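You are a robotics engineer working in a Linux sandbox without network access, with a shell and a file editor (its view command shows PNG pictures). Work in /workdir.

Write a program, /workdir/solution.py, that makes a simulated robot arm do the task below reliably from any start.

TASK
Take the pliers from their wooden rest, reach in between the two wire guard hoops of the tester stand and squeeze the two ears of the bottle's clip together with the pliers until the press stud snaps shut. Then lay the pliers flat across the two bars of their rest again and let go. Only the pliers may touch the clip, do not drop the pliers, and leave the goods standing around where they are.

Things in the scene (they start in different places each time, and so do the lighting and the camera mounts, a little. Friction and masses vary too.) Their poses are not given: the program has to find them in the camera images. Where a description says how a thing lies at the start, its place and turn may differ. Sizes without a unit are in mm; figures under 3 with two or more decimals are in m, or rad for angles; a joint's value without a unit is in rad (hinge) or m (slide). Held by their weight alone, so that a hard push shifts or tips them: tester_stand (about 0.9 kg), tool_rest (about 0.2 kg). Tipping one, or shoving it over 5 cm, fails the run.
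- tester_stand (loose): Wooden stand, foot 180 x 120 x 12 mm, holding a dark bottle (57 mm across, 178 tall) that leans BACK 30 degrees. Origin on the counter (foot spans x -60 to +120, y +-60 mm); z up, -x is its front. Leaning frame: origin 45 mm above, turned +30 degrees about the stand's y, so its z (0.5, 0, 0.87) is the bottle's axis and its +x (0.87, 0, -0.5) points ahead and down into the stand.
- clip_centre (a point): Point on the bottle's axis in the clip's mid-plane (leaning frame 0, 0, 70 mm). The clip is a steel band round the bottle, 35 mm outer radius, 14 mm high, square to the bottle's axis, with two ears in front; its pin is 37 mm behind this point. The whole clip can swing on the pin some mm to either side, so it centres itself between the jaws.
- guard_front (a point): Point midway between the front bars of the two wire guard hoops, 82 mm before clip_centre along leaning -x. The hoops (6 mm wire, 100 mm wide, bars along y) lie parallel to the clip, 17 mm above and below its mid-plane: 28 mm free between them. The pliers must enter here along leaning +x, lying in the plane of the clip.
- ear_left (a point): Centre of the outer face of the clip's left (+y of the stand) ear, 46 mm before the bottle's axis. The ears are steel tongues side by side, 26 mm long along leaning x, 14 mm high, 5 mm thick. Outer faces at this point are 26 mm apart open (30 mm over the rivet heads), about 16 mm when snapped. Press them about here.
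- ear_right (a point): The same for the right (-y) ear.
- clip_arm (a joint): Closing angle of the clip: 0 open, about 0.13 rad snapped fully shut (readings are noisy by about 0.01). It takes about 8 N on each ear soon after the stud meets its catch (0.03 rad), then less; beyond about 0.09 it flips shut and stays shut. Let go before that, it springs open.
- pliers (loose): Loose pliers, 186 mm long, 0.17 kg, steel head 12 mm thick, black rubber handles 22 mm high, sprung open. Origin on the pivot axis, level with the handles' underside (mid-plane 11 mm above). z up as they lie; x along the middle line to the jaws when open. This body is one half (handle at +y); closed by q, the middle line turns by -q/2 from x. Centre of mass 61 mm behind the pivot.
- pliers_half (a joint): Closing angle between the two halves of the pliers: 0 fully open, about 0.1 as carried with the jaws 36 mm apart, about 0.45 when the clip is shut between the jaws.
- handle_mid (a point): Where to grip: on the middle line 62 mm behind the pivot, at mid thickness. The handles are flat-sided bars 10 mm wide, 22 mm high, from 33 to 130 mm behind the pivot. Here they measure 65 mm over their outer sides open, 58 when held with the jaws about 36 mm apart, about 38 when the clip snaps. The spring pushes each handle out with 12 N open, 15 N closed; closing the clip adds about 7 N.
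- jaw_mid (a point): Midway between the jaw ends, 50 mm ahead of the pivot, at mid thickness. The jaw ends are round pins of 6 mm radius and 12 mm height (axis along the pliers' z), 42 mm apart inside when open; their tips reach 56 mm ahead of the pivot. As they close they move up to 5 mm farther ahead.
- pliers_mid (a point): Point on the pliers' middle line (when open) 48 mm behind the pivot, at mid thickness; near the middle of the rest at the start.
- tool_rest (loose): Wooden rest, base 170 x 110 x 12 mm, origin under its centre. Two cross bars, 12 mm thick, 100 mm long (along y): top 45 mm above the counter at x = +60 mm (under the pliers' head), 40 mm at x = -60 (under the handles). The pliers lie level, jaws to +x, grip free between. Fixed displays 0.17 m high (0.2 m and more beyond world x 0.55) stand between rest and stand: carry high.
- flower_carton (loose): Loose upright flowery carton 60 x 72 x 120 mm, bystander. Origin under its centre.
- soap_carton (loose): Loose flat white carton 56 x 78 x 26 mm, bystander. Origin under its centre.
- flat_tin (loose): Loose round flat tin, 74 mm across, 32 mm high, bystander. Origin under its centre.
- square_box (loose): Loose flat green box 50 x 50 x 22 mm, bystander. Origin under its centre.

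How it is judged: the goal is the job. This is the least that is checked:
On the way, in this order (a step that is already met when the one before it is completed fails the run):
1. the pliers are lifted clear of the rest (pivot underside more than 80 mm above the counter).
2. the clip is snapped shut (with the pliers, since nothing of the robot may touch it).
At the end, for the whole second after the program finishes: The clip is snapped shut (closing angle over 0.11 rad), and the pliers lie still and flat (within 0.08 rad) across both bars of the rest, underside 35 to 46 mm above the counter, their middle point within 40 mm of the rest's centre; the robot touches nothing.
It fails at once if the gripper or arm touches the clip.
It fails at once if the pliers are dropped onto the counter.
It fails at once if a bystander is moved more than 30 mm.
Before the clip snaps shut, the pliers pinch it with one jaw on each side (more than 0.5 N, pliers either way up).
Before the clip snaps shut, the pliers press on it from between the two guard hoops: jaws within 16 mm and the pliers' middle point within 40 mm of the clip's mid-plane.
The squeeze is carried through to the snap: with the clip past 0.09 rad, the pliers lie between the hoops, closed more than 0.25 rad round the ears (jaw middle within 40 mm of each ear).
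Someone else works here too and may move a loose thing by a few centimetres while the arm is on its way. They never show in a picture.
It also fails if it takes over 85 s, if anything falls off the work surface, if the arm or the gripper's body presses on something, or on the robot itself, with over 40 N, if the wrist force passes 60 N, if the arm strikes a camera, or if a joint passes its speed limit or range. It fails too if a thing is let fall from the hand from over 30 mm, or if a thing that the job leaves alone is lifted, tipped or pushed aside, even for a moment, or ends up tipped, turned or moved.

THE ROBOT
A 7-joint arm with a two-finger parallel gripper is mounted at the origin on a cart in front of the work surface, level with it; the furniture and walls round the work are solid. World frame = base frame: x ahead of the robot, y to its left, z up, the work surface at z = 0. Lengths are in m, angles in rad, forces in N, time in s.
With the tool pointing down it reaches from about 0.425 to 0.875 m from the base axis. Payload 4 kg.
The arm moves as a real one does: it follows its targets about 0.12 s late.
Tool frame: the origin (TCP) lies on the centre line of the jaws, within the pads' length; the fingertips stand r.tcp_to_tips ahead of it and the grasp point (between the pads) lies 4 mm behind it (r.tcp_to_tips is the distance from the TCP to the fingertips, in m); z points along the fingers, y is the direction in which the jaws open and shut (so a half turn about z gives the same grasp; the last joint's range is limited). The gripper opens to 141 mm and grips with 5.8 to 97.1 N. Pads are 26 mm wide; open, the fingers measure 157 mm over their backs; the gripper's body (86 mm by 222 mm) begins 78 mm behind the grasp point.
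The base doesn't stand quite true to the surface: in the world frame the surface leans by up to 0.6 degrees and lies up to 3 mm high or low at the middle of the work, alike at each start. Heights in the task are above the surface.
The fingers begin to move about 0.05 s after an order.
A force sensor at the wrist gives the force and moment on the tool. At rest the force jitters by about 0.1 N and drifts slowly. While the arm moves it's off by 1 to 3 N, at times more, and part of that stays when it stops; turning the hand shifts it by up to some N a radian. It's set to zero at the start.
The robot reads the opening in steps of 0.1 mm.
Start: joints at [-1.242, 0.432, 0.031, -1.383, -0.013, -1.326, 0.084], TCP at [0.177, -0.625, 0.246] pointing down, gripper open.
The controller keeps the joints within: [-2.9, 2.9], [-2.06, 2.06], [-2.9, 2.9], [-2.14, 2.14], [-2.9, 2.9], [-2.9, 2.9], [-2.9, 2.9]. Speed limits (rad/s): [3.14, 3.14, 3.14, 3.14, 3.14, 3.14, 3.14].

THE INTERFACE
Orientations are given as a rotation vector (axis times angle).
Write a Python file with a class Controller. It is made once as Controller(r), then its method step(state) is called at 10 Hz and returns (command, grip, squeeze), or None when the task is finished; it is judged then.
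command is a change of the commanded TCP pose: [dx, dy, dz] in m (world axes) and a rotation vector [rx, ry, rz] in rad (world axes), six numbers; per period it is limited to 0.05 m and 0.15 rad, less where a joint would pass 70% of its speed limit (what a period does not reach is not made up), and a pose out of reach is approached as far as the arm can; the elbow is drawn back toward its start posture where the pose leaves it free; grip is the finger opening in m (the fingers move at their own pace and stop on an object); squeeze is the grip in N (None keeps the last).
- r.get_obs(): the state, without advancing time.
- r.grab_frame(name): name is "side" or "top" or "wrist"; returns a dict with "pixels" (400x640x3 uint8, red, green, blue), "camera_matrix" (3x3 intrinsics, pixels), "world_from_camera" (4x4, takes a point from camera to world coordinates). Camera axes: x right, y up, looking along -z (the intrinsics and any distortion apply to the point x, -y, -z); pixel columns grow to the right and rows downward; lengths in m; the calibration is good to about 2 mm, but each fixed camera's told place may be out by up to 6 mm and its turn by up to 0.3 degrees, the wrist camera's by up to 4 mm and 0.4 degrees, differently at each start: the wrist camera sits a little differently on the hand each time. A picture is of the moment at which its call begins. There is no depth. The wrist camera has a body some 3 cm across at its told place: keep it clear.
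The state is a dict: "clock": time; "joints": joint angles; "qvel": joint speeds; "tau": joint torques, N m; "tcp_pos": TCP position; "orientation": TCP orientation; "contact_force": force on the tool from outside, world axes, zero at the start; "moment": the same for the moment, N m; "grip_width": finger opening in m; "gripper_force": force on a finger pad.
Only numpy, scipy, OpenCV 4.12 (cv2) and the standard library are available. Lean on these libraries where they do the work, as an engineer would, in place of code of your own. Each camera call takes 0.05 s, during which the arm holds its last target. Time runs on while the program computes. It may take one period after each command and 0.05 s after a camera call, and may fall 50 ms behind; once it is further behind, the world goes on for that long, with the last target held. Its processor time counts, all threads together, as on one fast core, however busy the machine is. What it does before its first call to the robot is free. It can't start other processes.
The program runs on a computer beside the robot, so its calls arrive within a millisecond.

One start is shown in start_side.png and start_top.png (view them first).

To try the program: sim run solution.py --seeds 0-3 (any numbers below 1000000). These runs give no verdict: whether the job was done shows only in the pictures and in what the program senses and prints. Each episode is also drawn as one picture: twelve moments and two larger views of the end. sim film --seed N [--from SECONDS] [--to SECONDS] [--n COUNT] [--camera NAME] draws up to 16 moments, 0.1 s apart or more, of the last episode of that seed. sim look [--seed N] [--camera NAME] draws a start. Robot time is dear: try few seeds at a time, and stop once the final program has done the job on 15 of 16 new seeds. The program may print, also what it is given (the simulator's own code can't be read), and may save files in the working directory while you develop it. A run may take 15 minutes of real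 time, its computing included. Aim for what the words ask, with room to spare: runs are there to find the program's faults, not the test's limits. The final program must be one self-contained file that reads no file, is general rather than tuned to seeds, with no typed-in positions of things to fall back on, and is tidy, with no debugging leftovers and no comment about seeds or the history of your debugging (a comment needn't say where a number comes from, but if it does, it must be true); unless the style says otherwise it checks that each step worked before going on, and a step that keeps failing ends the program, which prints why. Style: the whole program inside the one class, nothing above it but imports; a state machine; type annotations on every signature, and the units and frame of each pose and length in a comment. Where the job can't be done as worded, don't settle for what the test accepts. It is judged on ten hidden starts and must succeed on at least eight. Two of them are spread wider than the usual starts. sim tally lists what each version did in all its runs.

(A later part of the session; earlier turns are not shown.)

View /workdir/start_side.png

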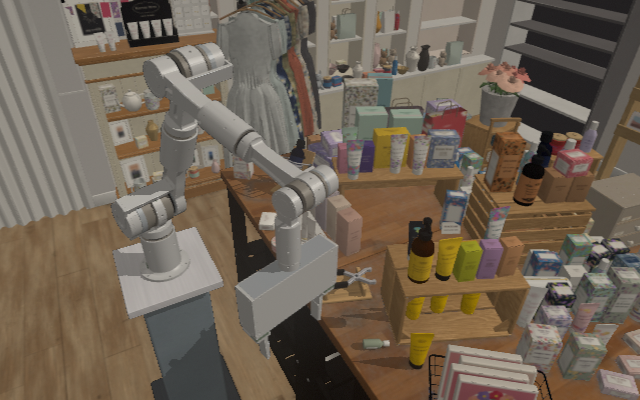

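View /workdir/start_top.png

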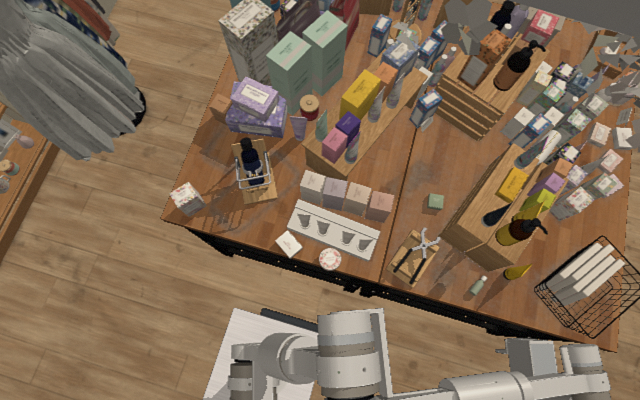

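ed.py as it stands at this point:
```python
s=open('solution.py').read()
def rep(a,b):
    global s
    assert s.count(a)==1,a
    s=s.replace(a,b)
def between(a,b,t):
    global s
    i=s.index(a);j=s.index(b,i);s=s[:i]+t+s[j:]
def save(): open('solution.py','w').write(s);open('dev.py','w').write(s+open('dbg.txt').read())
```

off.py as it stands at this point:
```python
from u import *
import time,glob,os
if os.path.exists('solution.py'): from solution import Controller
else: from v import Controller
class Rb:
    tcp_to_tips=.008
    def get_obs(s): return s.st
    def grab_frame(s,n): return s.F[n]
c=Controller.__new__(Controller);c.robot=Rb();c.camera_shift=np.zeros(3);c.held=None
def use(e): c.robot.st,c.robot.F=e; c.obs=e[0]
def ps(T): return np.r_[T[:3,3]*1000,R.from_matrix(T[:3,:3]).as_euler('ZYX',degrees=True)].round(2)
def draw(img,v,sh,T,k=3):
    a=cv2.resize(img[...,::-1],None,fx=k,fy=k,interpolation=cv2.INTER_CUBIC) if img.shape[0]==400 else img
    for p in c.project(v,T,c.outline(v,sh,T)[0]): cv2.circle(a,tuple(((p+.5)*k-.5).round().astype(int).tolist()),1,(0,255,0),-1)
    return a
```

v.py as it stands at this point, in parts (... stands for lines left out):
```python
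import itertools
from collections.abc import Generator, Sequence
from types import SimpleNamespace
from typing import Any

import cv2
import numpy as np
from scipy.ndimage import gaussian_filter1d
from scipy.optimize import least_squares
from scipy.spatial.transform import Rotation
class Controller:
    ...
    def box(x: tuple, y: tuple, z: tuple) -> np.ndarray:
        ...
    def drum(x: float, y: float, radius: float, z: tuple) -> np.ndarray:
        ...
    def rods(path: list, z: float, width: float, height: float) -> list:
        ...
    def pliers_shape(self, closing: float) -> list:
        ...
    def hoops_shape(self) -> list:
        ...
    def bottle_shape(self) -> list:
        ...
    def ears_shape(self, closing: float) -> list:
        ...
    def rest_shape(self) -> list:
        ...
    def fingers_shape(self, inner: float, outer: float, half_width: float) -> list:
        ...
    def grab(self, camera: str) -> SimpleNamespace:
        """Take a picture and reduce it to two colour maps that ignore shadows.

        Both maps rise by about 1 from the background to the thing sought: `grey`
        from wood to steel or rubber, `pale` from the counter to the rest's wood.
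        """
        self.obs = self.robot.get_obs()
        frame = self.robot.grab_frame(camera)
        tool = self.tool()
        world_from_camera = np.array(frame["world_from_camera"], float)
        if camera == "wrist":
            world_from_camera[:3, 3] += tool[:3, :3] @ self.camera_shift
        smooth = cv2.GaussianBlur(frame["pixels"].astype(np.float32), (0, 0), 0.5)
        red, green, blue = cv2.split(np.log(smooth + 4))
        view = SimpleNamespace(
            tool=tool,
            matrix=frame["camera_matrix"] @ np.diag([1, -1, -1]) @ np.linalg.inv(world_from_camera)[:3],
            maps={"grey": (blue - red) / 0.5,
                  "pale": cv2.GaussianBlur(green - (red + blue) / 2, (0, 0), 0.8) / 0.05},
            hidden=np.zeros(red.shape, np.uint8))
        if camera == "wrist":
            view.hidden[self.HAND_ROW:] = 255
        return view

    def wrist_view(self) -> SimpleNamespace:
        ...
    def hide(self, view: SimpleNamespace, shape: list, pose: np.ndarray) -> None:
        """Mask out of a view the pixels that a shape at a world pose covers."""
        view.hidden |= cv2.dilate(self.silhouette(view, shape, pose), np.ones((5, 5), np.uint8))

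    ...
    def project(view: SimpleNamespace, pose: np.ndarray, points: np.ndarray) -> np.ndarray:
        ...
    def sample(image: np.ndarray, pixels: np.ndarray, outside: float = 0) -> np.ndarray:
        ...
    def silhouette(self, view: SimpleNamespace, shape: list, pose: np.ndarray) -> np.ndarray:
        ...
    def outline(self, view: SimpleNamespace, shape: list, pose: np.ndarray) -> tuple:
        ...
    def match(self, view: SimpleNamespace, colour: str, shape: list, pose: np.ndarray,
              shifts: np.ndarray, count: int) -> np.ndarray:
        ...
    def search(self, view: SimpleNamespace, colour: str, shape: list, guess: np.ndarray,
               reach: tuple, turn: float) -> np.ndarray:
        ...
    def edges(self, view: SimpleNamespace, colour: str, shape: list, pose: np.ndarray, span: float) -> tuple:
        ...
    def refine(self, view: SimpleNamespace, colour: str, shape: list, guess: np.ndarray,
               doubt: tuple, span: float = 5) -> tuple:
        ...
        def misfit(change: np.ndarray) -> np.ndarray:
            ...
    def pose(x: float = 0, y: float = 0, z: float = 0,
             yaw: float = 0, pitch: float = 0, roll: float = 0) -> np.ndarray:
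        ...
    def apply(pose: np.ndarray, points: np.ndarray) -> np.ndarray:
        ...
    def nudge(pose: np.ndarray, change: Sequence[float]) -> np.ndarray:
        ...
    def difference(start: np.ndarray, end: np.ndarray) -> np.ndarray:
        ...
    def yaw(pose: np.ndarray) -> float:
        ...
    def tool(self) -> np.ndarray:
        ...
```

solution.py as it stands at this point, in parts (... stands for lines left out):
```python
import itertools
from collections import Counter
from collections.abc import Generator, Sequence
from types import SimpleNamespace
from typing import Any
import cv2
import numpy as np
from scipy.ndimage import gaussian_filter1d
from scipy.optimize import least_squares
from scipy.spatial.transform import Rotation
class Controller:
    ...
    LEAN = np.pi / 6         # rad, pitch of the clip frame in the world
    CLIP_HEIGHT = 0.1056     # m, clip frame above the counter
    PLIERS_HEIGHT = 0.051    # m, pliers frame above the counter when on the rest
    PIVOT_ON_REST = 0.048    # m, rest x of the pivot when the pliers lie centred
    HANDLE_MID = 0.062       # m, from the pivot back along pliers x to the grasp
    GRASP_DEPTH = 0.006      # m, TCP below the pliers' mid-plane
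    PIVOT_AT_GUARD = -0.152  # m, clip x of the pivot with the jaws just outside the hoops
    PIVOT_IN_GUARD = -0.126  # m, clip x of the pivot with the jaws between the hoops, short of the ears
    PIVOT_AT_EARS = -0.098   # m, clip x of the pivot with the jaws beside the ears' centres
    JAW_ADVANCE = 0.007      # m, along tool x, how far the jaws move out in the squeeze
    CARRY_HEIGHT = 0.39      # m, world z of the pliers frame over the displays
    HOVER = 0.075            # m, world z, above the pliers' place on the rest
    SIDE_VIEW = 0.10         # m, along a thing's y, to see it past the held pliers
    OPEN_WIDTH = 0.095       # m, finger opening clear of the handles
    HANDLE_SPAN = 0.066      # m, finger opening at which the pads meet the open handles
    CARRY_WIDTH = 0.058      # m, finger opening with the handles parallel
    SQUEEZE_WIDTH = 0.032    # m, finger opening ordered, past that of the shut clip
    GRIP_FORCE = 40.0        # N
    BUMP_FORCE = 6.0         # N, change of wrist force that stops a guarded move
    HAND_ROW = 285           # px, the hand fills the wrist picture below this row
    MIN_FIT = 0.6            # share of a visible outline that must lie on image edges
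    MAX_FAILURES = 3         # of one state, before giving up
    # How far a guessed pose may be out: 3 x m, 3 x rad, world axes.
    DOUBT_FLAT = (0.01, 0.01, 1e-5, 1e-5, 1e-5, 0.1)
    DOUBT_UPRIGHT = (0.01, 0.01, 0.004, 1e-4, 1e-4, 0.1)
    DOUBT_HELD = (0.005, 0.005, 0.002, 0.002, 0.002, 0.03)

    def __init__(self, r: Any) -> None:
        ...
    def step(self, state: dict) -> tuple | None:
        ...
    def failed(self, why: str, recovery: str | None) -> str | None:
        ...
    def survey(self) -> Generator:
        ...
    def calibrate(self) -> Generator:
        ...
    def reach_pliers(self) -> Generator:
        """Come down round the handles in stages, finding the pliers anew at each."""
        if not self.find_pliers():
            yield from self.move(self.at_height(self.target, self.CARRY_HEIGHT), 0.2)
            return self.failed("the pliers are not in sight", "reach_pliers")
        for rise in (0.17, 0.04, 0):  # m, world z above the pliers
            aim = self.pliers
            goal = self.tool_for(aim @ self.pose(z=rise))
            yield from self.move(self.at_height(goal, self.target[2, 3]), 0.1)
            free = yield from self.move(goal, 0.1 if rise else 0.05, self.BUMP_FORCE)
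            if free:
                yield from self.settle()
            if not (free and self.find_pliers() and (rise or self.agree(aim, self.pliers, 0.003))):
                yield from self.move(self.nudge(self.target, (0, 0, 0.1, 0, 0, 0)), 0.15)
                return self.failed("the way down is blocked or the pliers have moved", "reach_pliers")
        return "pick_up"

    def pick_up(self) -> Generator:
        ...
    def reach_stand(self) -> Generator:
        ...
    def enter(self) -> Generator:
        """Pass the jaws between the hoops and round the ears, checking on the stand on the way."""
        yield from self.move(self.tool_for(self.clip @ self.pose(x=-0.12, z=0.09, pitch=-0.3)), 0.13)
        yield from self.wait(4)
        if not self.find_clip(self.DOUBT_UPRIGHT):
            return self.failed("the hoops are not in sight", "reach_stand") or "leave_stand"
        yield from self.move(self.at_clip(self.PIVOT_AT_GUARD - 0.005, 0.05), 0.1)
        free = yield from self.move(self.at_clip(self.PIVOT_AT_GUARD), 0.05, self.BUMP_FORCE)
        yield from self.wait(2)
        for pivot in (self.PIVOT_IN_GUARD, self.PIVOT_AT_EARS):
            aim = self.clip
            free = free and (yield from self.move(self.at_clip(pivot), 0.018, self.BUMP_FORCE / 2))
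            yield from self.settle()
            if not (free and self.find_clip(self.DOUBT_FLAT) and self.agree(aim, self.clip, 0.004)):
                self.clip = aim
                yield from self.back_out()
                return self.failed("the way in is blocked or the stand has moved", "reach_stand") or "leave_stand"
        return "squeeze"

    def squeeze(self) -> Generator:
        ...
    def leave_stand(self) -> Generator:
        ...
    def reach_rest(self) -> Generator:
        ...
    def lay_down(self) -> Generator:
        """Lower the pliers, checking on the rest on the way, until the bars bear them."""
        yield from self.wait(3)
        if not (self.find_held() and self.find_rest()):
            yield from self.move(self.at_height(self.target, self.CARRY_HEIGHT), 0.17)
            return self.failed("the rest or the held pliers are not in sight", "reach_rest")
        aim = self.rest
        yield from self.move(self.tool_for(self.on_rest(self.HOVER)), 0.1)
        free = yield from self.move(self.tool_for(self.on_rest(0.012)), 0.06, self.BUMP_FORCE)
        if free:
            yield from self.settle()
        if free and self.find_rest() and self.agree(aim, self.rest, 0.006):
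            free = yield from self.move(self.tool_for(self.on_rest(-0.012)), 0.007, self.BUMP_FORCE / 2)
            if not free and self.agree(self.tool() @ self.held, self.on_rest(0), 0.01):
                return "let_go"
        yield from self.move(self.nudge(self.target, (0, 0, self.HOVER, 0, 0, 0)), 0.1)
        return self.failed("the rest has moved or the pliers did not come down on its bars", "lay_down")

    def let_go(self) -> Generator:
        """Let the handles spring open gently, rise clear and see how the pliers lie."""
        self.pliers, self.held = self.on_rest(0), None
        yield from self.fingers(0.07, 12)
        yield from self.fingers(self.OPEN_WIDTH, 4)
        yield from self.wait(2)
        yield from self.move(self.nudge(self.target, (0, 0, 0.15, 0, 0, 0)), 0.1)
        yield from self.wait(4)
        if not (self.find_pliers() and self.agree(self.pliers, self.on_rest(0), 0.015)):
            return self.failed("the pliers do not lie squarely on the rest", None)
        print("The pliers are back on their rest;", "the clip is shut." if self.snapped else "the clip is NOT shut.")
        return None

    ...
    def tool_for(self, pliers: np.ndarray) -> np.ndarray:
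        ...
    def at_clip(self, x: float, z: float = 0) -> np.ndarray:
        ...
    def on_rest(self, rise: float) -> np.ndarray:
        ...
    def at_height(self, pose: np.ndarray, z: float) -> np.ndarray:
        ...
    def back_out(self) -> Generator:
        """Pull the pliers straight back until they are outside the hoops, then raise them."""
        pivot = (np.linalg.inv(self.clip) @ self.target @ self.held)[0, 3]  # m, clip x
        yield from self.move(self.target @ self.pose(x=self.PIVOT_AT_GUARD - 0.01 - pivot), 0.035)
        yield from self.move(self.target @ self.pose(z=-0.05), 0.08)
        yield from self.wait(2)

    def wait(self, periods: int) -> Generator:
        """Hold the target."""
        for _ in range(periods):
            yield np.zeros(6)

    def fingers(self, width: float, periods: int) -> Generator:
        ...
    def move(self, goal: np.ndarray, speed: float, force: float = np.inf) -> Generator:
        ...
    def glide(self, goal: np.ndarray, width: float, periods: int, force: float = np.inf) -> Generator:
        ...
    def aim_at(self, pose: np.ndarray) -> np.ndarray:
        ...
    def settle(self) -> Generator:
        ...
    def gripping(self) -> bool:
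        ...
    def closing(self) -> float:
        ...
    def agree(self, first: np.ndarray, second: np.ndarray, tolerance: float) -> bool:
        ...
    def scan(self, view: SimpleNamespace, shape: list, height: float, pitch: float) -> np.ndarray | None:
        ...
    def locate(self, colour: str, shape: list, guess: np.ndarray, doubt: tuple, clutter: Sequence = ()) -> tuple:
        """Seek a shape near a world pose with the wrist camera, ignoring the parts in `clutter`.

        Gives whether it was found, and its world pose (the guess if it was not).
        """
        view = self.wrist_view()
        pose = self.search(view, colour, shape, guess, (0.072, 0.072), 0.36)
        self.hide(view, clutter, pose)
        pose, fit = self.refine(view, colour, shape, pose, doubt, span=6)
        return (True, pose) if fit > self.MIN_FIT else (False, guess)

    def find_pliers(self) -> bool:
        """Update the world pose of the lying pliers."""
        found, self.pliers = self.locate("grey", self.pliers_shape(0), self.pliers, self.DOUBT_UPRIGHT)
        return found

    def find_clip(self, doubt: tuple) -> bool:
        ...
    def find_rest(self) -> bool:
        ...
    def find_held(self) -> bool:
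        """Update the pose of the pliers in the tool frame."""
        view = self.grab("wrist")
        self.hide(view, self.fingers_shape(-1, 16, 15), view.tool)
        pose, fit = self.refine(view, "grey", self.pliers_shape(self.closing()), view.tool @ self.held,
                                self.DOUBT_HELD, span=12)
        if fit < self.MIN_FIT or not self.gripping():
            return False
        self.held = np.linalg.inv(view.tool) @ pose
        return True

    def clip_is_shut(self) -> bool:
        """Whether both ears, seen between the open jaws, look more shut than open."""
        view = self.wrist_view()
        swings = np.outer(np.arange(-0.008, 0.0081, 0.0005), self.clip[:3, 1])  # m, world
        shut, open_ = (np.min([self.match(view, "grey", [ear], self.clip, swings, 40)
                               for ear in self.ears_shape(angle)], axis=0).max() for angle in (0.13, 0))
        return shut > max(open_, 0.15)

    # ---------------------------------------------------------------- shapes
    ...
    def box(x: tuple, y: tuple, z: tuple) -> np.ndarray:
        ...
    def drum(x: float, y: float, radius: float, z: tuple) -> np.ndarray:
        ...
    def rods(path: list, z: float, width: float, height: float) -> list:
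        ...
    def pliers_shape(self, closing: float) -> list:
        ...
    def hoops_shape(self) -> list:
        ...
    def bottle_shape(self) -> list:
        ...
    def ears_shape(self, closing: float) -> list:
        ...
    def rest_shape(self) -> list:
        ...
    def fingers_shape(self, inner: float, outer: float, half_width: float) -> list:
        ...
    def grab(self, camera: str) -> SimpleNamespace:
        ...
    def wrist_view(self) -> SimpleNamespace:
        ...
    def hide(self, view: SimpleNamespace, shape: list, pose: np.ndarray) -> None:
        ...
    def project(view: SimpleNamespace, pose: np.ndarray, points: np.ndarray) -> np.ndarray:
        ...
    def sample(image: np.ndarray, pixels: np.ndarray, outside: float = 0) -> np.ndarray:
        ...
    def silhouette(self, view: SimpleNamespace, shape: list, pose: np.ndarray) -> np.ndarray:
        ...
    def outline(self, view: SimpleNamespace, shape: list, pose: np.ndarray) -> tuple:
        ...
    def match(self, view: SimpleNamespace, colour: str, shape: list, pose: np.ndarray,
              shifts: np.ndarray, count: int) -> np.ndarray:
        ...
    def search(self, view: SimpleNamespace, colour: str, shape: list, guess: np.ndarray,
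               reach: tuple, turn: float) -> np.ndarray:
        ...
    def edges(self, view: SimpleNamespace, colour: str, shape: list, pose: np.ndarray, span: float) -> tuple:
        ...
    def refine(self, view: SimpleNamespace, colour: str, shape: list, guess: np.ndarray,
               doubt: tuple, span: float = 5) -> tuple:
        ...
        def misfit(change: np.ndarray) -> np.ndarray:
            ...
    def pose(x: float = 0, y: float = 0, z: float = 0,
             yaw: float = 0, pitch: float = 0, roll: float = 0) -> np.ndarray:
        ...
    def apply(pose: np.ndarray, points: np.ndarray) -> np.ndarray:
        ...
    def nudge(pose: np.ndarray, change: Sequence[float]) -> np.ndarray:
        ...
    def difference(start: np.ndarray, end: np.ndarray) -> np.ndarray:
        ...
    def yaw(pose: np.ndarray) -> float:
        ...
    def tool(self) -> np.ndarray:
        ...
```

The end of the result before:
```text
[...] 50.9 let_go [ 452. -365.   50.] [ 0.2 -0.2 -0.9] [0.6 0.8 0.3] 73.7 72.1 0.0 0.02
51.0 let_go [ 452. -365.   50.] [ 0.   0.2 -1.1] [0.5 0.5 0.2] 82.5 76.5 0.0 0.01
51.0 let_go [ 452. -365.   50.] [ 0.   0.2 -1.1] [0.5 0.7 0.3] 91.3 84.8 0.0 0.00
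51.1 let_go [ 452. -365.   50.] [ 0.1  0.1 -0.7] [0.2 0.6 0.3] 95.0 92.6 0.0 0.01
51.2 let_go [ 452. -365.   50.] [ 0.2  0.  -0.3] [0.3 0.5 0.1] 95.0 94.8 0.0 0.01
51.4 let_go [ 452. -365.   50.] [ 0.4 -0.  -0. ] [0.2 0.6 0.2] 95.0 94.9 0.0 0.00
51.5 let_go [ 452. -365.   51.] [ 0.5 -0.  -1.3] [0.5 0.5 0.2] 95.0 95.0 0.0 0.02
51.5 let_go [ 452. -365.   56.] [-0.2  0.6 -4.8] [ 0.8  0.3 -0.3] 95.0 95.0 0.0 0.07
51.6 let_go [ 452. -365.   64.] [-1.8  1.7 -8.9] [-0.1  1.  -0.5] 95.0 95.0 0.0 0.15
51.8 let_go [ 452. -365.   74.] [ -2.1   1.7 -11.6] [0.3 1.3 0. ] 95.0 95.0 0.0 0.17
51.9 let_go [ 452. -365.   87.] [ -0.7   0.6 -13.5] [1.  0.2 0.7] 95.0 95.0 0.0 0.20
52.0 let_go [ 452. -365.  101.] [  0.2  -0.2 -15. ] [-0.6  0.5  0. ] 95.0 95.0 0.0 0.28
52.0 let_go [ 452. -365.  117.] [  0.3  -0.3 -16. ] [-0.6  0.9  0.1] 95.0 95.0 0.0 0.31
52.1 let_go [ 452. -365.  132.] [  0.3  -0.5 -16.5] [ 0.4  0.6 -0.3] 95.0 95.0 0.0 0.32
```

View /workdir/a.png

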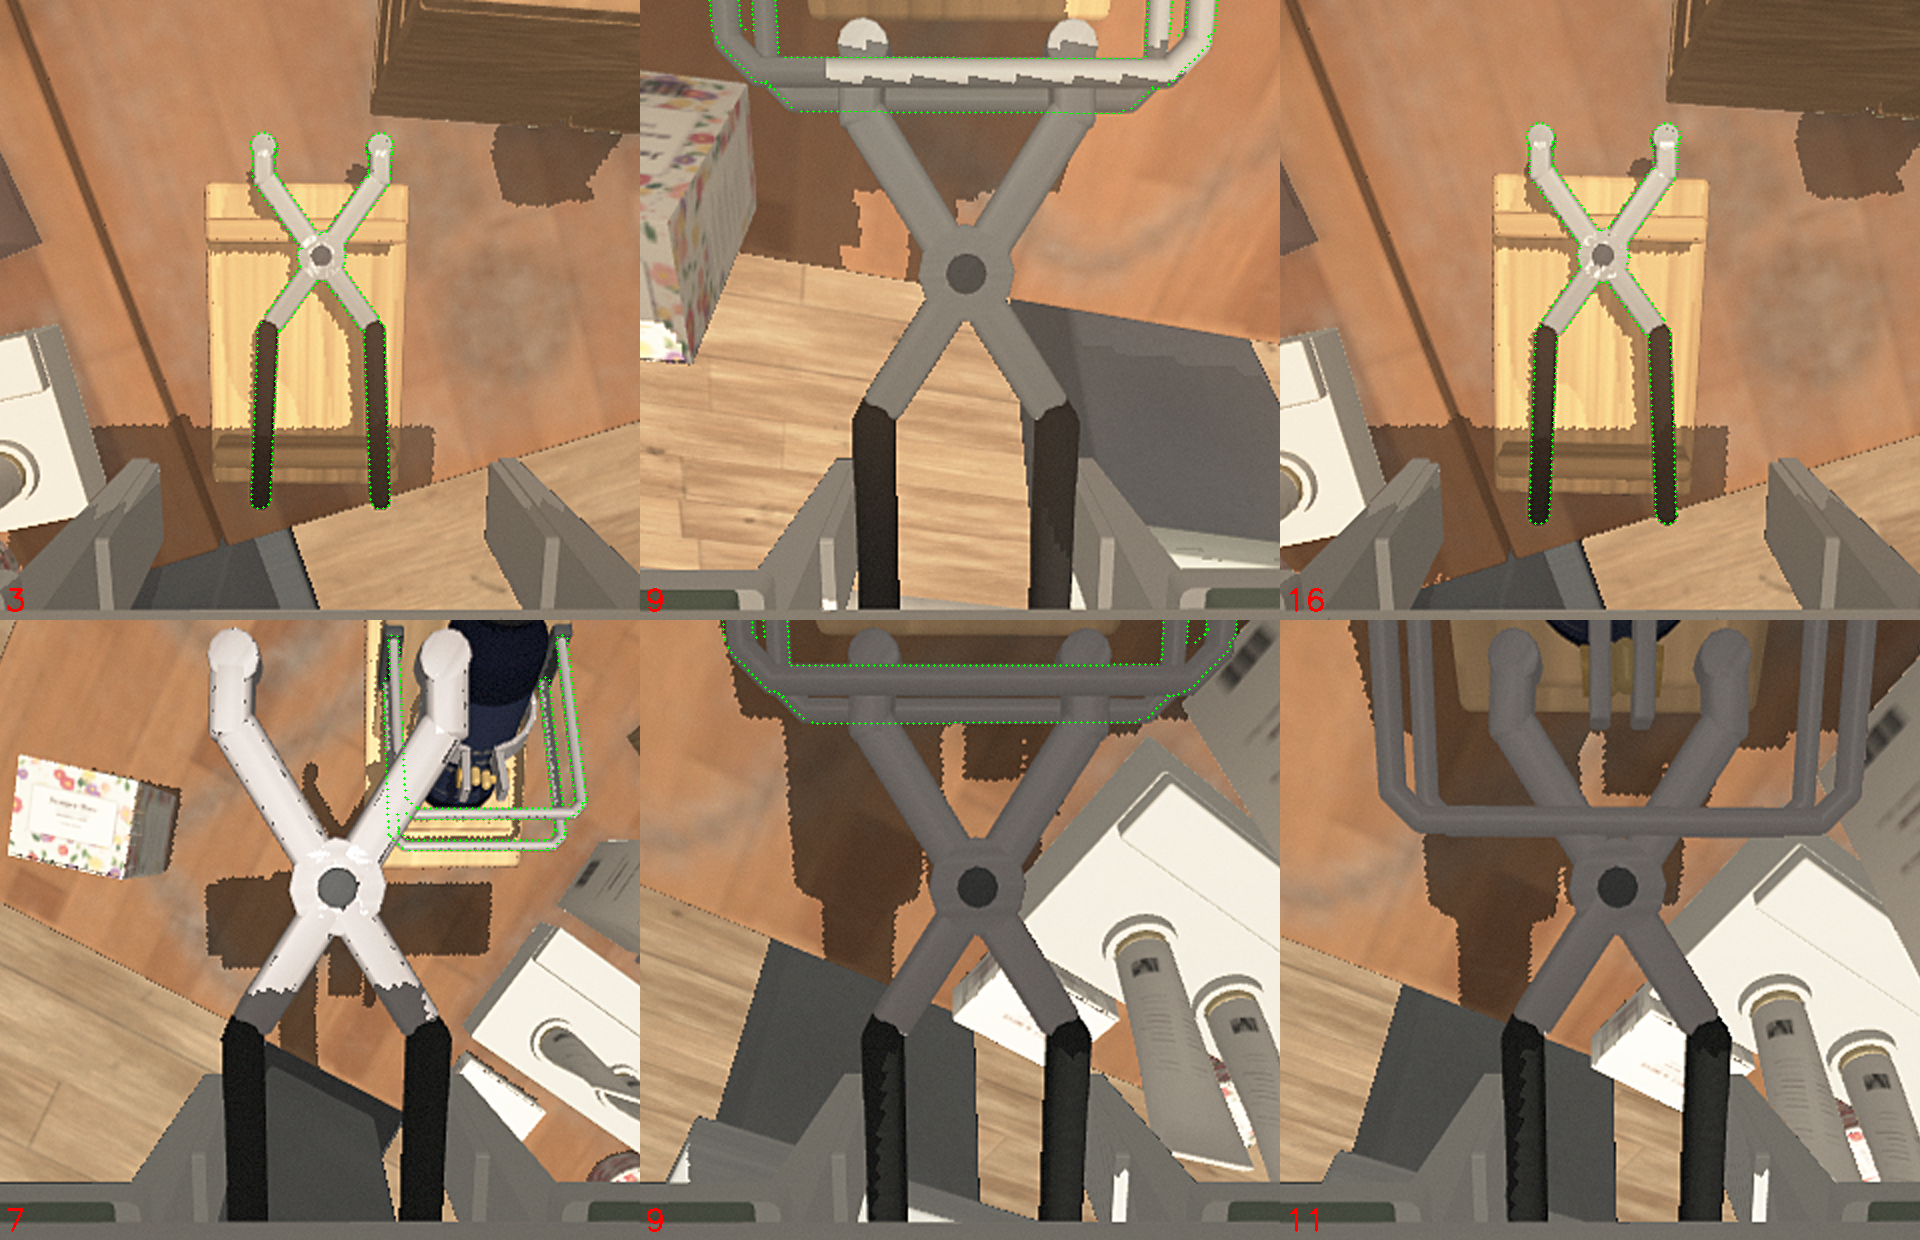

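```bash
cd /workdir; python3 - <<'E'
from ed import *
between('        """Take a picture and reduce','        self.obs = self.robot.get_obs()\n        frame','''        """Take a picture and reduce it to colour maps that shadows hardly change.

        Each map rises by about 1 from the background to the thing sought: `grey`
        from wood to steel, `dark` likewise but also to rubber in glare, `pale` from
        the counter to the rest's wood.
        """
''')
rep('''        view = SimpleNamespace(''','''        grey = (blue - red) / 0.5
        view = SimpleNamespace(''')
rep('''{"grey": (blue - red) / 0.5,
''','''{"grey": grey,
                  "dark": grey + 0.4 * np.clip((110 - smooth[..., 0]) / 50, 0, 1),
''')
rep('self.locate("grey", self.pliers_shape(0)','self.locate("dark", self.pliers_shape(0)')
rep('self.refine(view, "grey", self.pliers_shape(self','self.refine(view, "dark", self.pliers_shape(self')
between('        view = self.wrist_view()\n        pose = self.search','        return (True, pose)','''        view = self.wrist_view()
        fits = []
        for start in (self.search(view, colour, shape, guess, (0.072, 0.072), 0.36), guess):
            masked = copy.copy(view)
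            self.hide(masked, clutter, start)
            fits.append(self.refine(masked, colour, shape, start, doubt, span=6))
        pose, fit = max(fits, key=lambda pose_and_fit: pose_and_fit[1])
''')
rep("view.hidden |= cv2","view.hidden = view.hidden | cv2")
rep("import itertools","import copy\nimport itertools")
rep("MIN_FIT = 0.6 ","MIN_FIT = 0.5 ")
rep("PIVOT_IN_GUARD = -0.126","PIVOT_IN_GUARD = -0.122")
rep('''            yield from self.settle()
            if not (free and self.find_clip''','''            if free:
                yield from self.settle()
            if not (free and self.find_clip''')
rep('''        self.pliers, self.held = self.on_rest(0), None
''','''        self.pliers, self.held = self.on_rest(0), None
        yield from self.rise(0.0008, 0.01)  # takes the arm's push off the bars
''')
import re,ed
ed.s=re.sub(r"self\.move\(self\.nudge\(self\.target, \(0, 0, ([\w.]+), 0, 0, 0\)\), ",r"self.rise(\1, ",ed.s)
rep('''    def wait(self''','''    def rise(self, height: float, speed: float) -> Generator:
        """Take the TCP up by `height` (m, world z) at a mean speed (m/s)."""
        yield from self.move(self.nudge(self.target, (0, 0, height, 0, 0, 0)), speed)

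    def wait(self''')
rep("-0.012)), 0.007,","-0.012)), 0.006,")
save()
E
cat > replay.py <<'E'
from off import *
import collections
for n in sorted(glob.glob('d/r_*')):
  L,tr,f=pickle.load(open(n,'rb'));o=[]
  for i,nm,T,q,h,cs,st,g in f:
    use(L[i]);c.held=h;c.camera_shift=cs
    if nm=='pliers' and i>0:
      v=c.grab('wrist');c.hide(v,c.fingers_shape(-1,16,15),v.tool)
      T2,q2=c.refine(v,'dark',c.pliers_shape(0 if h is None else c.closing()),g,c.DOUBT_UPRIGHT if h is None else c.DOUBT_HELD,6 if h is None else 12);o.append('%.2f>%.2f dz%.1f'%(q,q2,(T2-T)[2,3]*1e3))
  print(o)
E
python3 replay.py; sim run dev.py --seeds 5-10 > o.txt; sed 's/ err .*//' o.txt
```

```text
['0.91>0.99 dz1.2', '0.75>0.99 dz0.0', '0.87>0.98 dz-0.3', '0.91>0.97 dz-0.3', '0.93>0.97 dz-0.3', '0.95>0.97 dz-0.1', '0.82>0.99 dz0.3']
['0.99>0.99 dz-0.5', '0.99>0.98 dz-0.2', '0.98>0.98 dz0.0', '0.96>0.96 dz-0.0', '0.97>0.97 dz-0.1', '0.96>0.97 dz-0.1', '0.99>0.99 dz-0.0']
['0.99>0.99 dz0.4', '0.99>0.99 dz0.2', '0.99>1.00 dz0.1', '0.96>0.97 dz0.0', '0.97>0.97 dz-0.1', '0.97>0.97 dz-0.0', '0.97>0.96 dz-0.1', '0.96>0.96 dz-0.0']
['0.99>0.99 dz0.8', '0.99>0.99 dz0.2', '0.97>0.98 dz0.0', '0.96>0.96 dz0.0', '0.97>0.97 dz-0.1', '0.97>0.97 dz-0.1', '0.99>0.99 dz0.2']
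['0.98>0.99 dz0.5', '0.96>1.00 dz0.2', '0.97>0.99 dz-0.3', '0.96>0.96 dz0.0', '0.96>0.97 dz-0.3', '0.95>0.97 dz-0.3', '0.93>0.99 dz0.1']
seed 5: ran (54.39 s, 3.84 s of it while the program computed)
  peaks (forces smoothed over 0.04 s; joint_speed as a share of its limit): {'wrist_N': 6.09, 'joint_speed': 0.19}
  printed:
      0.1 0 survey pliers [ 492.6 -387.9   51.   -32.9   -0.    -0. ] 1.00
      0.1 0 survey stand [598.9 336.9 105.6   6.   30.   -0. ] 0.94
      4.2 1 calibrate fing [ 3.9  0.5  1.4  0.   0.  -0. ] 0.89
      6.9 2 reach_pliers pliers [ 492.1 -385.4   55.9  -32.5    0.    -0. ] 0.99
      6.9 2 reach_pliers pliers [ 492.1 -385.4   55.5  -32.5    0.    -0. ] 1.00
      9.8 3 reach_pliers pliers [ 492.4 -386.2   56.   -32.5    0.    -0. ] 0.99
      9.8 3 reach_pliers pliers [ 492.4 -386.2   56.   -32.5    0.    -0. ] 0.99
     12.2 4 reach_pliers pliers [ 492.6 -386.7   55.3  -32.6    0.     0. ] 0.98
     12.2 4 reach_pliers pliers [ 492.6 -386.7   55.3  -32.6    0.     0. ] 0.98
     13.6 5 reach_pliers pliers [ 492.6 -386.9   55.   -32.6    0.     0. ] 0.97
     13.6 5 reach_pliers pliers [ 492.6 -386.9   55.   -32.6    0.     0. ] 0.97
     16.6 6 pick_up held [  64.4    0.    -6.2    0.1    0.  -180. ] 0.96
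     22.2 7 reach_stand hoops [598.  339.2 105.8   6.8  30.    0. ] 0.94
     22.2 7 reach_stand hoops [598.  339.2 105.8   6.8  30.    0. ] 0.94
     24.0 8 enter hoops [598.6 339.4 105.3   6.8  30.   -0. ] 0.97
     24.0 8 enter hoops [598.6 339.4 105.3   6.8  30.   -0. ] 0.97
     28.1 9 enter hoops [598.9 339.2 105.3   6.5  30.   -0. ] 0.78
     28.1 9 enter hoops [598.9 339.6 105.3   6.8  30.   -0. ] 0.75
     30.0 10 enter hoops [598.9 339.4 105.3   6.7  30.   -0. ] 0.86
     30.0 10 enter hoops [598.9 339.5 105.3   6.9  30.   -0. ] 0.83
    ears shut 0.61 open 0.15
     41.6 12 reach_rest rest [ 451.3 -372.5   -8.2  -30.2    0.     0. ] 0.99
     41.6 12 reach_rest rest [ 451.1 -372.6   -8.5  -30.3    0.     0. ] 0.99
     45.0 13 lay_down held [  64.4    0.    -6.2    0.1    0.1 -180. ] 0.97
     45.1 14 lay_down rest [ 452.1 -372.5   -4.   -30.3    0.     0. ] 0.98
     45.1 14 lay_down rest [ 452.1 -372.5   -4.   -30.3    0.     0. ] 0.98
     46.8 15 lay_down rest [ 452.3 -372.9   -3.8  -30.2    0.     0. ] 0.96
     46.8 15 lay_down rest [ 452.3 -372.9   -3.8  -30.2    0.     0. ] 0.96
     53.0 16 let_go pliers [ 492.5 -397.2   55.7  -30.1    0.     0. ] 1.00
     53.0 16 let_go pliers [ 492.5 -397.2   55.7  -30.1    0.     0. ] 1.00
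    The pliers are back on their rest; the clip is shut.
    id 88996959 minwidth 0.032535
seed 6: ran (54.56 s, 3.81 s of it while the program computed)
  peaks (forces smoothed over 0.04 s; joint_speed as a share of its limit): {'wrist_N': 7.7, 'joint_speed': 0.19}
  printed:
      0.1 0 survey pliers [ 546.  -372.7   51.   -17.8   -0.    -0. ] 0.98
      0.1 0 survey stand [569.4 315.7 105.6  13.4  30.   -0. ] 0.88
      4.1 1 calibrate fing [ 0.7  0.7 -2.8 -0.   0.   0. ] 1.00
      7.1 2 reach_pliers pliers [ 540.  -367.    56.   -17.6    0.     0. ] 0.99
      7.1 2 reach_pliers pliers [ 540.1 -367.    55.6  -17.6    0.     0. ] 0.99
     10.2 3 reach_pliers pliers [ 540.8 -368.2   56.6  -17.6    0.    -0. ] 0.99
     10.2 3 reach_pliers pliers [ 540.8 -368.2   56.6  -17.6    0.    -0. ] 0.99
     12.5 4 reach_pliers pliers [ 541.3 -369.2   55.6  -17.7    0.     0. ] 0.98
     12.5 4 reach_pliers pliers [ 541.3 -369.2   55.6  -17.7    0.     0. ] 0.98
     14.0 5 reach_pliers pliers [ 541.4 -369.4   55.2  -17.7    0.     0. ] 0.96
     14.0 5 reach_pliers pliers [ 541.4 -369.4   55.2  -17.7    0.     0. ] 0.96
     16.9 6 pick_up held [  64.3   -0.    -5.5    0.1    0.  -180. ] 0.96
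     22.4 7 reach_stand hoops [568.2 317.2 105.1  14.1  30.    0. ] 0.93
     22.4 7 reach_stand hoops [568.2 317.2 105.1  14.1  30.    0. ] 0.93
     24.1 8 enter hoops [568.9 317.  106.1  14.   30.    0. ] 0.96
     24.1 8 enter hoops [568.9 317.  106.1  14.   30.    0. ] 0.96
     28.3 9 enter hoops [569.7 317.2 106.1  14.1  30.    0. ] 0.78
     28.3 9 enter hoops [569.7 317.2 106.1  14.1  30.    0. ] 0.78
     30.2 10 enter hoops [569.5 316.8 106.1  13.9  30.    0. ] 0.93
     30.2 10 enter hoops [569.5 316.8 106.1  13.9  30.    0. ] 0.93
    ears shut 0.48 open 0.13
     41.6 12 reach_rest rest [ 496.3 -344.5   -9.7  -21.     0.     0. ] 0.99
     41.6 12 reach_rest rest [ 496.2 -344.5   -9.1  -20.9    0.     0. ] 0.97
     45.0 13 lay_down held [  64.3   -0.    -5.5    0.1    0.1 -179.9] 0.97
     45.0 14 lay_down rest [ 494.4 -345.4   -7.6  -19.8    0.     0. ] 0.97
     45.0 14 lay_down rest [ 494.4 -345.4   -7.6  -19.8    0.     0. ] 0.97
     46.9 15 lay_down rest [ 497.9 -346.5  -11.8  -20.9    0.     0. ] 0.92
     46.9 15 lay_down rest [ 495.8 -346.1  -10.9  -20.4    0.     0. ] 0.83
     53.1 16 let_go pliers [ 539.7 -363.1   56.3  -20.4    0.     0. ] 0.99
     53.1 16 let_go pliers [ 539.8 -363.1   56.2  -20.4    0.     0. ] 1.00
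    The pliers are back on their rest; the clip is shut.
    id 80733863 minwidth 0.032535
seed 7: ran (54.84 s, 3.79 s of it while the program computed)
  peaks (forces smoothed over 0.04 s; joint_speed as a share of its limit): {'wrist_N': 7.65, 'joint_speed': 0.22}
  printed:
      0.1 0 survey pliers [ 508.3 -381.6   51.    -5.3   -0.    -0. ] 0.99
      0.1 0 survey stand [638.1 220.  105.6   2.8  30.   -0. ] 0.90
      4.1 1 calibrate fing [ 0.8 -1.4 -1.  -0.  -0.   0. ] 1.00
      7.6 2 reach_pliers pliers [ 501.5 -380.1   54.7   -4.8    0.     0. ] 0.99
      7.6 2 reach_pliers pliers [ 501.5 -380.1   54.6   -4.8    0.     0. ] 0.99
     10.7 3 reach_pliers pliers [ 502.6 -380.9   56.    -4.8    0.     0. ] 0.99
     10.7 3 reach_pliers pliers [ 502.6 -380.9   56.    -4.8    0.     0. ] 0.99
     13.0 4 reach_pliers pliers [ 503.4 -381.4   55.3   -4.9    0.     0. ] 0.98
     13.0 4 reach_pliers pliers [ 503.4 -381.4   55.3   -4.9    0.     0. ] 0.98
     14.5 5 reach_pliers pliers [ 503.6 -381.5   54.8   -4.9    0.     0. ] 0.96
     14.5 5 reach_pliers pliers [ 503.6 -381.5   54.8   -4.9    0.     0. ] 0.96
     17.4 6 pick_up held [ 64.4  -0.1  -5.7   0.    0.  180. ] 0.97
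     22.7 7 reach_stand hoops [635.1 219.4 106.7   2.9  30.    0. ] 0.91
     22.7 7 reach_stand hoops [635.1 219.5 106.9   2.9  30.    0. ] 0.92
     24.4 8 enter hoops [635.7 219.3 106.4   2.9  30.   -0. ] 0.96
     24.4 8 enter hoops [635.7 219.3 106.4   2.9  30.   -0. ] 0.96
     28.8 9 enter hoops [636.6 219.5 106.4   2.8  30.   -0. ] 0.80
     28.8 9 enter hoops [636.6 219.5 106.4   2.8  30.   -0. ] 0.80
     30.7 10 enter hoops [636.5 219.5 106.3   2.9  30.   -0. ] 0.93
     30.7 10 enter hoops [636.5 219.5 106.3   2.9  30.   -0. ] 0.93
    ears shut 0.50 open 0.10
     42.0 12 reach_rest rest [ 459.2 -373.3   -6.4   -4.9    0.     0. ] 0.99
     42.0 12 reach_rest rest [ 459.1 -373.5   -6.8   -4.9    0.     0. ] 0.99
     45.4 13 lay_down held [  64.4   -0.1   -5.6    0.     0.1 -180. ] 0.96
     45.4 14 lay_down rest [ 460.1 -373.8   -2.3   -4.9    0.     0. ] 0.98
     45.4 14 lay_down rest [ 460.1 -373.8   -2.3   -4.9    0.     0. ] 0.98
     47.2 15 lay_down rest [ 460.6 -374.1   -2.7   -5.     0.     0. ] 0.96
     47.2 15 lay_down rest [ 460.6 -374.1   -2.7   -5.     0.     0. ] 0.96
     53.4 16 let_go pliers [ 506.3 -379.4   55.7   -4.8    0.     0. ] 0.99
     53.4 16 let_go pliers [ 506.3 -379.4   55.7   -4.8    0.     0. ] 0.99
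    The pliers are back on their rest; the clip is shut.
    id 79371492 minwidth 0.032535
seed 8: ran (53.81 s, 3.81 s of it while the program computed)
  peaks (forces smoothed over 0.04 s; joint_speed as a share of its limit): {'wrist_N': 6.74, 'joint_speed': 0.19}
  printed:
      0.1 0 survey pliers [ 543.1 -391.3   51.   -22.3   -0.    -0. ] 0.95
      0.1 0 survey stand [567.2 192.6 105.6   9.   30.   -0. ] 0.95
      4.2 1 calibrate fing [ 0. -0.  0.  0.  0.  0.] 0.00
    calibrate: the wrist camera does not show the fingers where they should be; trying again.
      4.5 2 calibrate fing [-0.2 -1.6 -0.8  0.   0.  -0. ] 0.73
      7.5 3 reach_pliers pliers [ 540.  -386.4   54.7  -21.9    0.    -0. ] 0.99
      7.5 3 reach_pliers pliers [ 540.1 -386.4   54.9  -21.9    0.    -0. ] 0.99
     10.4 4 reach_pliers pliers [ 540.6 -386.9   56.1  -22.     0.    -0. ] 0.99
     10.4 4 reach_pliers pliers [ 540.6 -386.9   56.1  -22.     0.    -0. ] 0.99
     12.8 5 reach_pliers pliers [ 541.1 -387.1   55.5  -22.1    0.     0. ] 0.98
     12.8 5 reach_pliers pliers [ 541.1 -387.1   55.5  -22.1    0.     0. ] 0.98
     14.2 6 reach_pliers pliers [ 541.3 -387.2   55.1  -22.1    0.     0. ] 0.97
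     14.2 6 reach_pliers pliers [ 541.3 -387.2   55.1  -22.1    0.     0. ] 0.97
     17.1 7 pick_up held [  64.3   -0.1   -5.7    0.     0.1 -180. ] 0.96
     22.1 8 reach_stand hoops [565.8 194.4 108.    9.5  30.    0. ] 0.95
     22.1 8 reach_stand hoops [565.8 194.4 108.    9.5  30.    0. ] 0.95
     23.9 9 enter hoops [566.7 194.3 106.7   9.6  30.   -0. ] 0.97
     23.9 9 enter hoops [566.7 194.3 106.7   9.6  30.   -0. ] 0.97
     28.0 10 enter hoops [567.3 194.8 106.7   9.6  30.   -0. ] 0.79
     28.0 10 enter hoops [567.3 194.8 106.7   9.6  30.   -0. ] 0.79
     29.9 11 enter hoops [567.3 194.7 106.7   9.6  30.   -0. ] 0.91
     29.9 11 enter hoops [567.3 194.7 106.7   9.6  30.   -0. ] 0.91
    ears shut 0.45 open 0.12
     40.9 13 reach_rest rest [ 499.  -373.4   -8.9  -19.6    0.     0. ] 0.96
     40.9 13 reach_rest rest [ 498.8 -373.6   -9.5  -19.6    0.     0. ] 0.97
     44.2 14 lay_down held [  64.3   -0.1   -5.7    0.     0.1 -180. ] 0.97
     44.3 15 lay_down rest [ 500.7 -372.6   -3.   -19.4    0.     0. ] 0.96
     44.3 15 lay_down rest [ 500.7 -372.6   -3.   -19.4    0.     0. ] 0.96
     46.1 16 lay_down rest [ 500.5 -372.5   -3.   -19.6    0.    -0. ] 0.95
     46.1 16 lay_down rest [ 500.5 -372.5   -3.   -19.6    0.    -0. ] 0.95
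     52.4 17 let_go pliers [ 544.3 -389.7   56.2  -19.5    0.    -0. ] 1.00
     52.4 17 let_go pliers [ 544.3 -389.7   56.2  -19.5    0.    -0. ] 1.00
    The pliers are back on their rest; the clip is shut.
    id 92399192 minwidth 0.032535
seed 9: ran (54.88 s, 3.93 s of it while the program computed)
  peaks (forces smoothed over 0.04 s; joint_speed as a share of its limit): {'wrist_N': 9.98, 'joint_speed': 0.19}
  printed:
      0.1 0 survey pliers [ 511.6 -385.3   51.    -8.7   -0.    -0. ] 0.97
      0.1 0 survey stand [593.5 302.5 105.6  27.4  30.   -0. ] 0.91
      4.3 1 calibrate fing [ 1.1  1.2 -0.9 -0.  -0.  -0. ] 1.00
      7.6 2 reach_pliers pliers [ 503.7 -385.2   56.1   -8.3    0.     0. ] 1.00
      7.6 2 reach_pliers pliers [ 503.7 -385.2   55.6   -8.2    0.     0. ] 1.00
     10.7 3 reach_pliers pliers [ 503.4 -385.8   56.6   -8.3    0.    -0. ] 0.99
     10.7 3 reach_pliers pliers [ 503.4 -385.8   56.6   -8.3    0.    -0. ] 0.99
     13.0 4 reach_pliers pliers [ 503.1 -386.3   56.    -8.4    0.     0. ] 0.98
     13.0 4 reach_pliers pliers [ 503.1 -386.3   56.    -8.4    0.     0. ] 0.98
     14.5 5 reach_pliers pliers [ 503.  -386.4   55.7   -8.4    0.     0. ] 0.94
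     14.5 5 reach_pliers pliers [ 503.  -386.4   55.7   -8.4    0.     0. ] 0.94
     17.5 6 pick_up held [  64.1   -0.1   -5.4    0.     0.6 -179.9] 0.97
     22.7 7 reach_stand hoops [585.  302.  106.4  27.5  30.    0. ] 0.95
     22.7 7 reach_stand hoops [585.2 301.9 106.1  27.5  30.    0. ] 0.96
     24.5 8 enter hoops [584.9 301.9 106.7  27.6  30.    0. ] 0.99
     24.5 8 enter hoops [584.9 301.9 106.7  27.6  30.    0. ] 0.99
     28.6 9 enter hoops [585.  302.1 106.7  27.6  30.    0. ] 0.80
     28.6 9 enter hoops [585.  302.1 106.7  27.6  30.    0. ] 0.80
     30.5 10 enter hoops [585.1 302.  106.7  27.6  30.    0. ] 0.91
     30.5 10 enter hoops [585.1 302.  106.7  27.6  30.    0. ] 0.91
    ears shut 0.55 open 0.06
     41.8 12 reach_rest rest [ 457.7 -378.9  -11.4   -8.5    0.     0. ] 0.92
     41.8 12 reach_rest rest [ 457.7 -378.8  -10.9   -8.6    0.     0. ] 0.93
     45.1 13 lay_down held [  64.1   -0.1   -5.3    0.     0.8 -179.8] 0.97
     45.2 14 lay_down rest [ 454.9 -377.6   -7.1   -8.8    0.     0. ] 0.91
     45.2 14 lay_down rest [ 456.4 -377.5   -4.8   -9.     0.     0. ] 0.86
     47.0 15 lay_down rest [ 457.4 -378.9   -7.4   -8.5    0.    -0. ] 0.89
     47.0 15 lay_down rest [ 457.2 -378.8   -7.2   -8.4    0.    -0. ] 0.90
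     53.5 16 let_go pliers [ 503.  -386.6   56.3   -8.4    0.    -0. ] 0.99
     53.5 16 let_go pliers [ 503.  -386.6   56.3   -8.4    0.    -0. ] 0.99
    The pliers are back on their rest; the clip is shut.
    id 89712325 minwidth 0.032535
seed 10: ran (54.38 s, 3.52 s of it while the program computed)
  peaks (forces smoothed over 0.04 s; joint_speed as a share of its limit): {'wrist_N': 6.79, 'joint_speed': 0.19}
  printed:
      0.1 0 survey pliers [ 497.8 -363.    51.    -7.7    0.    -0. ] 1.00
      0.1 0 survey stand [536.6 311.1 105.6  24.4  30.   -0. ] 0.93
      4.0 1 calibrate fing [-1.3 -3.2  2.2 -0.   0.   0. ] 0.95
      7.4 2 reach_pliers pliers [ 495.5 -362.    55.8   -7.2    0.    -0. ] 0.99
      7.4 2 reach_pliers pliers [ 495.5 -362.    55.9   -7.2    0.     0. ] 1.00
     10.4 3 reach_pliers pliers [ 495.8 -363.5   56.6   -7.2    0.    -0. ] 1.00
     10.4 3 reach_pliers pliers [ 495.8 -363.5   56.6   -7.2    0.    -0. ] 1.00
     12.8 4 reach_pliers pliers [ 496.  -364.6   56.    -7.2    0.     0. ] 0.98
     12.8 4 reach_pliers pliers [ 496.  -364.6   56.    -7.2    0.     0. ] 0.98
     14.3 5 reach_pliers pliers [ 496.  -364.9   55.5   -7.3    0.     0. ] 0.98
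     14.3 5 reach_pliers pliers [ 496.  -364.9   55.5   -7.3    0.     0. ] 0.98
     17.2 6 pick_up held [ 64.2   0.   -5.4   0.1   0.1 180. ] 0.96
     22.5 7 reach_stand hoops [533.6 311.5 106.7  25.5  30.    0. ] 0.95
     22.5 7 reach_stand hoops [533.5 311.8 107.4  25.5  30.    0. ] 0.95
     24.2 8 enter hoops [534.4 310.5 106.2  25.5  30.    0. ] 0.98
     24.2 8 enter hoops [534.4 310.5 106.2  25.5  30.    0. ] 0.98
     28.4 9 enter hoops [535.2 310.1 106.2  25.2  30.    0. ] 0.83
     28.4 9 enter hoops [535.2 310.1 106.2  25.2  30.    0. ] 0.83
     30.2 10 enter hoops [535.2 310.3 106.2  25.5  30.    0. ] 0.90
     30.2 10 enter hoops [535.2 310.3 106.2  25.5  30.    0. ] 0.90
    ears shut 0.40 open 0.16
     41.5 12 reach_rest rest [ 454.7 -357.5   -3.5   -5.8    0.     0. ] 1.00
     41.5 12 reach_rest rest [ 454.7 -357.7   -3.6   -5.6    0.    -0. ] 0.99
     44.9 13 lay_down held [ 64.2   0.   -5.4   0.1   0.1 180. ] 0.96
     44.9 14 lay_down rest [ 454.7 -359.6   -2.3   -5.8    0.    -0. ] 0.96
     44.9 14 lay_down rest [ 454.7 -359.6   -2.3   -5.8    0.    -0. ] 0.96
     46.8 15 lay_down rest [ 454.7 -360.1   -2.4   -5.8    0.     0. ] 0.95
     46.8 15 lay_down rest [ 454.7 -360.1   -2.4   -5.8    0.     0. ] 0.95
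     53.0 16 let_go pliers [ 501.4 -365.1   56.4   -5.6    0.     0. ] 0.99
     53.0 16 let_go pliers [ 501.4 -365.1   56.4   -5.6    0.     0. ] 0.99
    The pliers are back on their rest; the clip is shut.
    id 94667698 minwidth 0.032535
seed 5 drawn, picture: /workdir/pics/film_47_5.png
seed 6 drawn, picture: /workdir/pics/film_47_6.png
seed 7 drawn, picture: /workdir/pics/film_47_7.png
seed 8 drawn, picture: /workdir/pics/film_47_8.png
seed 9 drawn, picture: /workdir/pics/film_47_9.png
seed 10 drawn, picture: /workdir/pics/film_47_10.png
6 run
```

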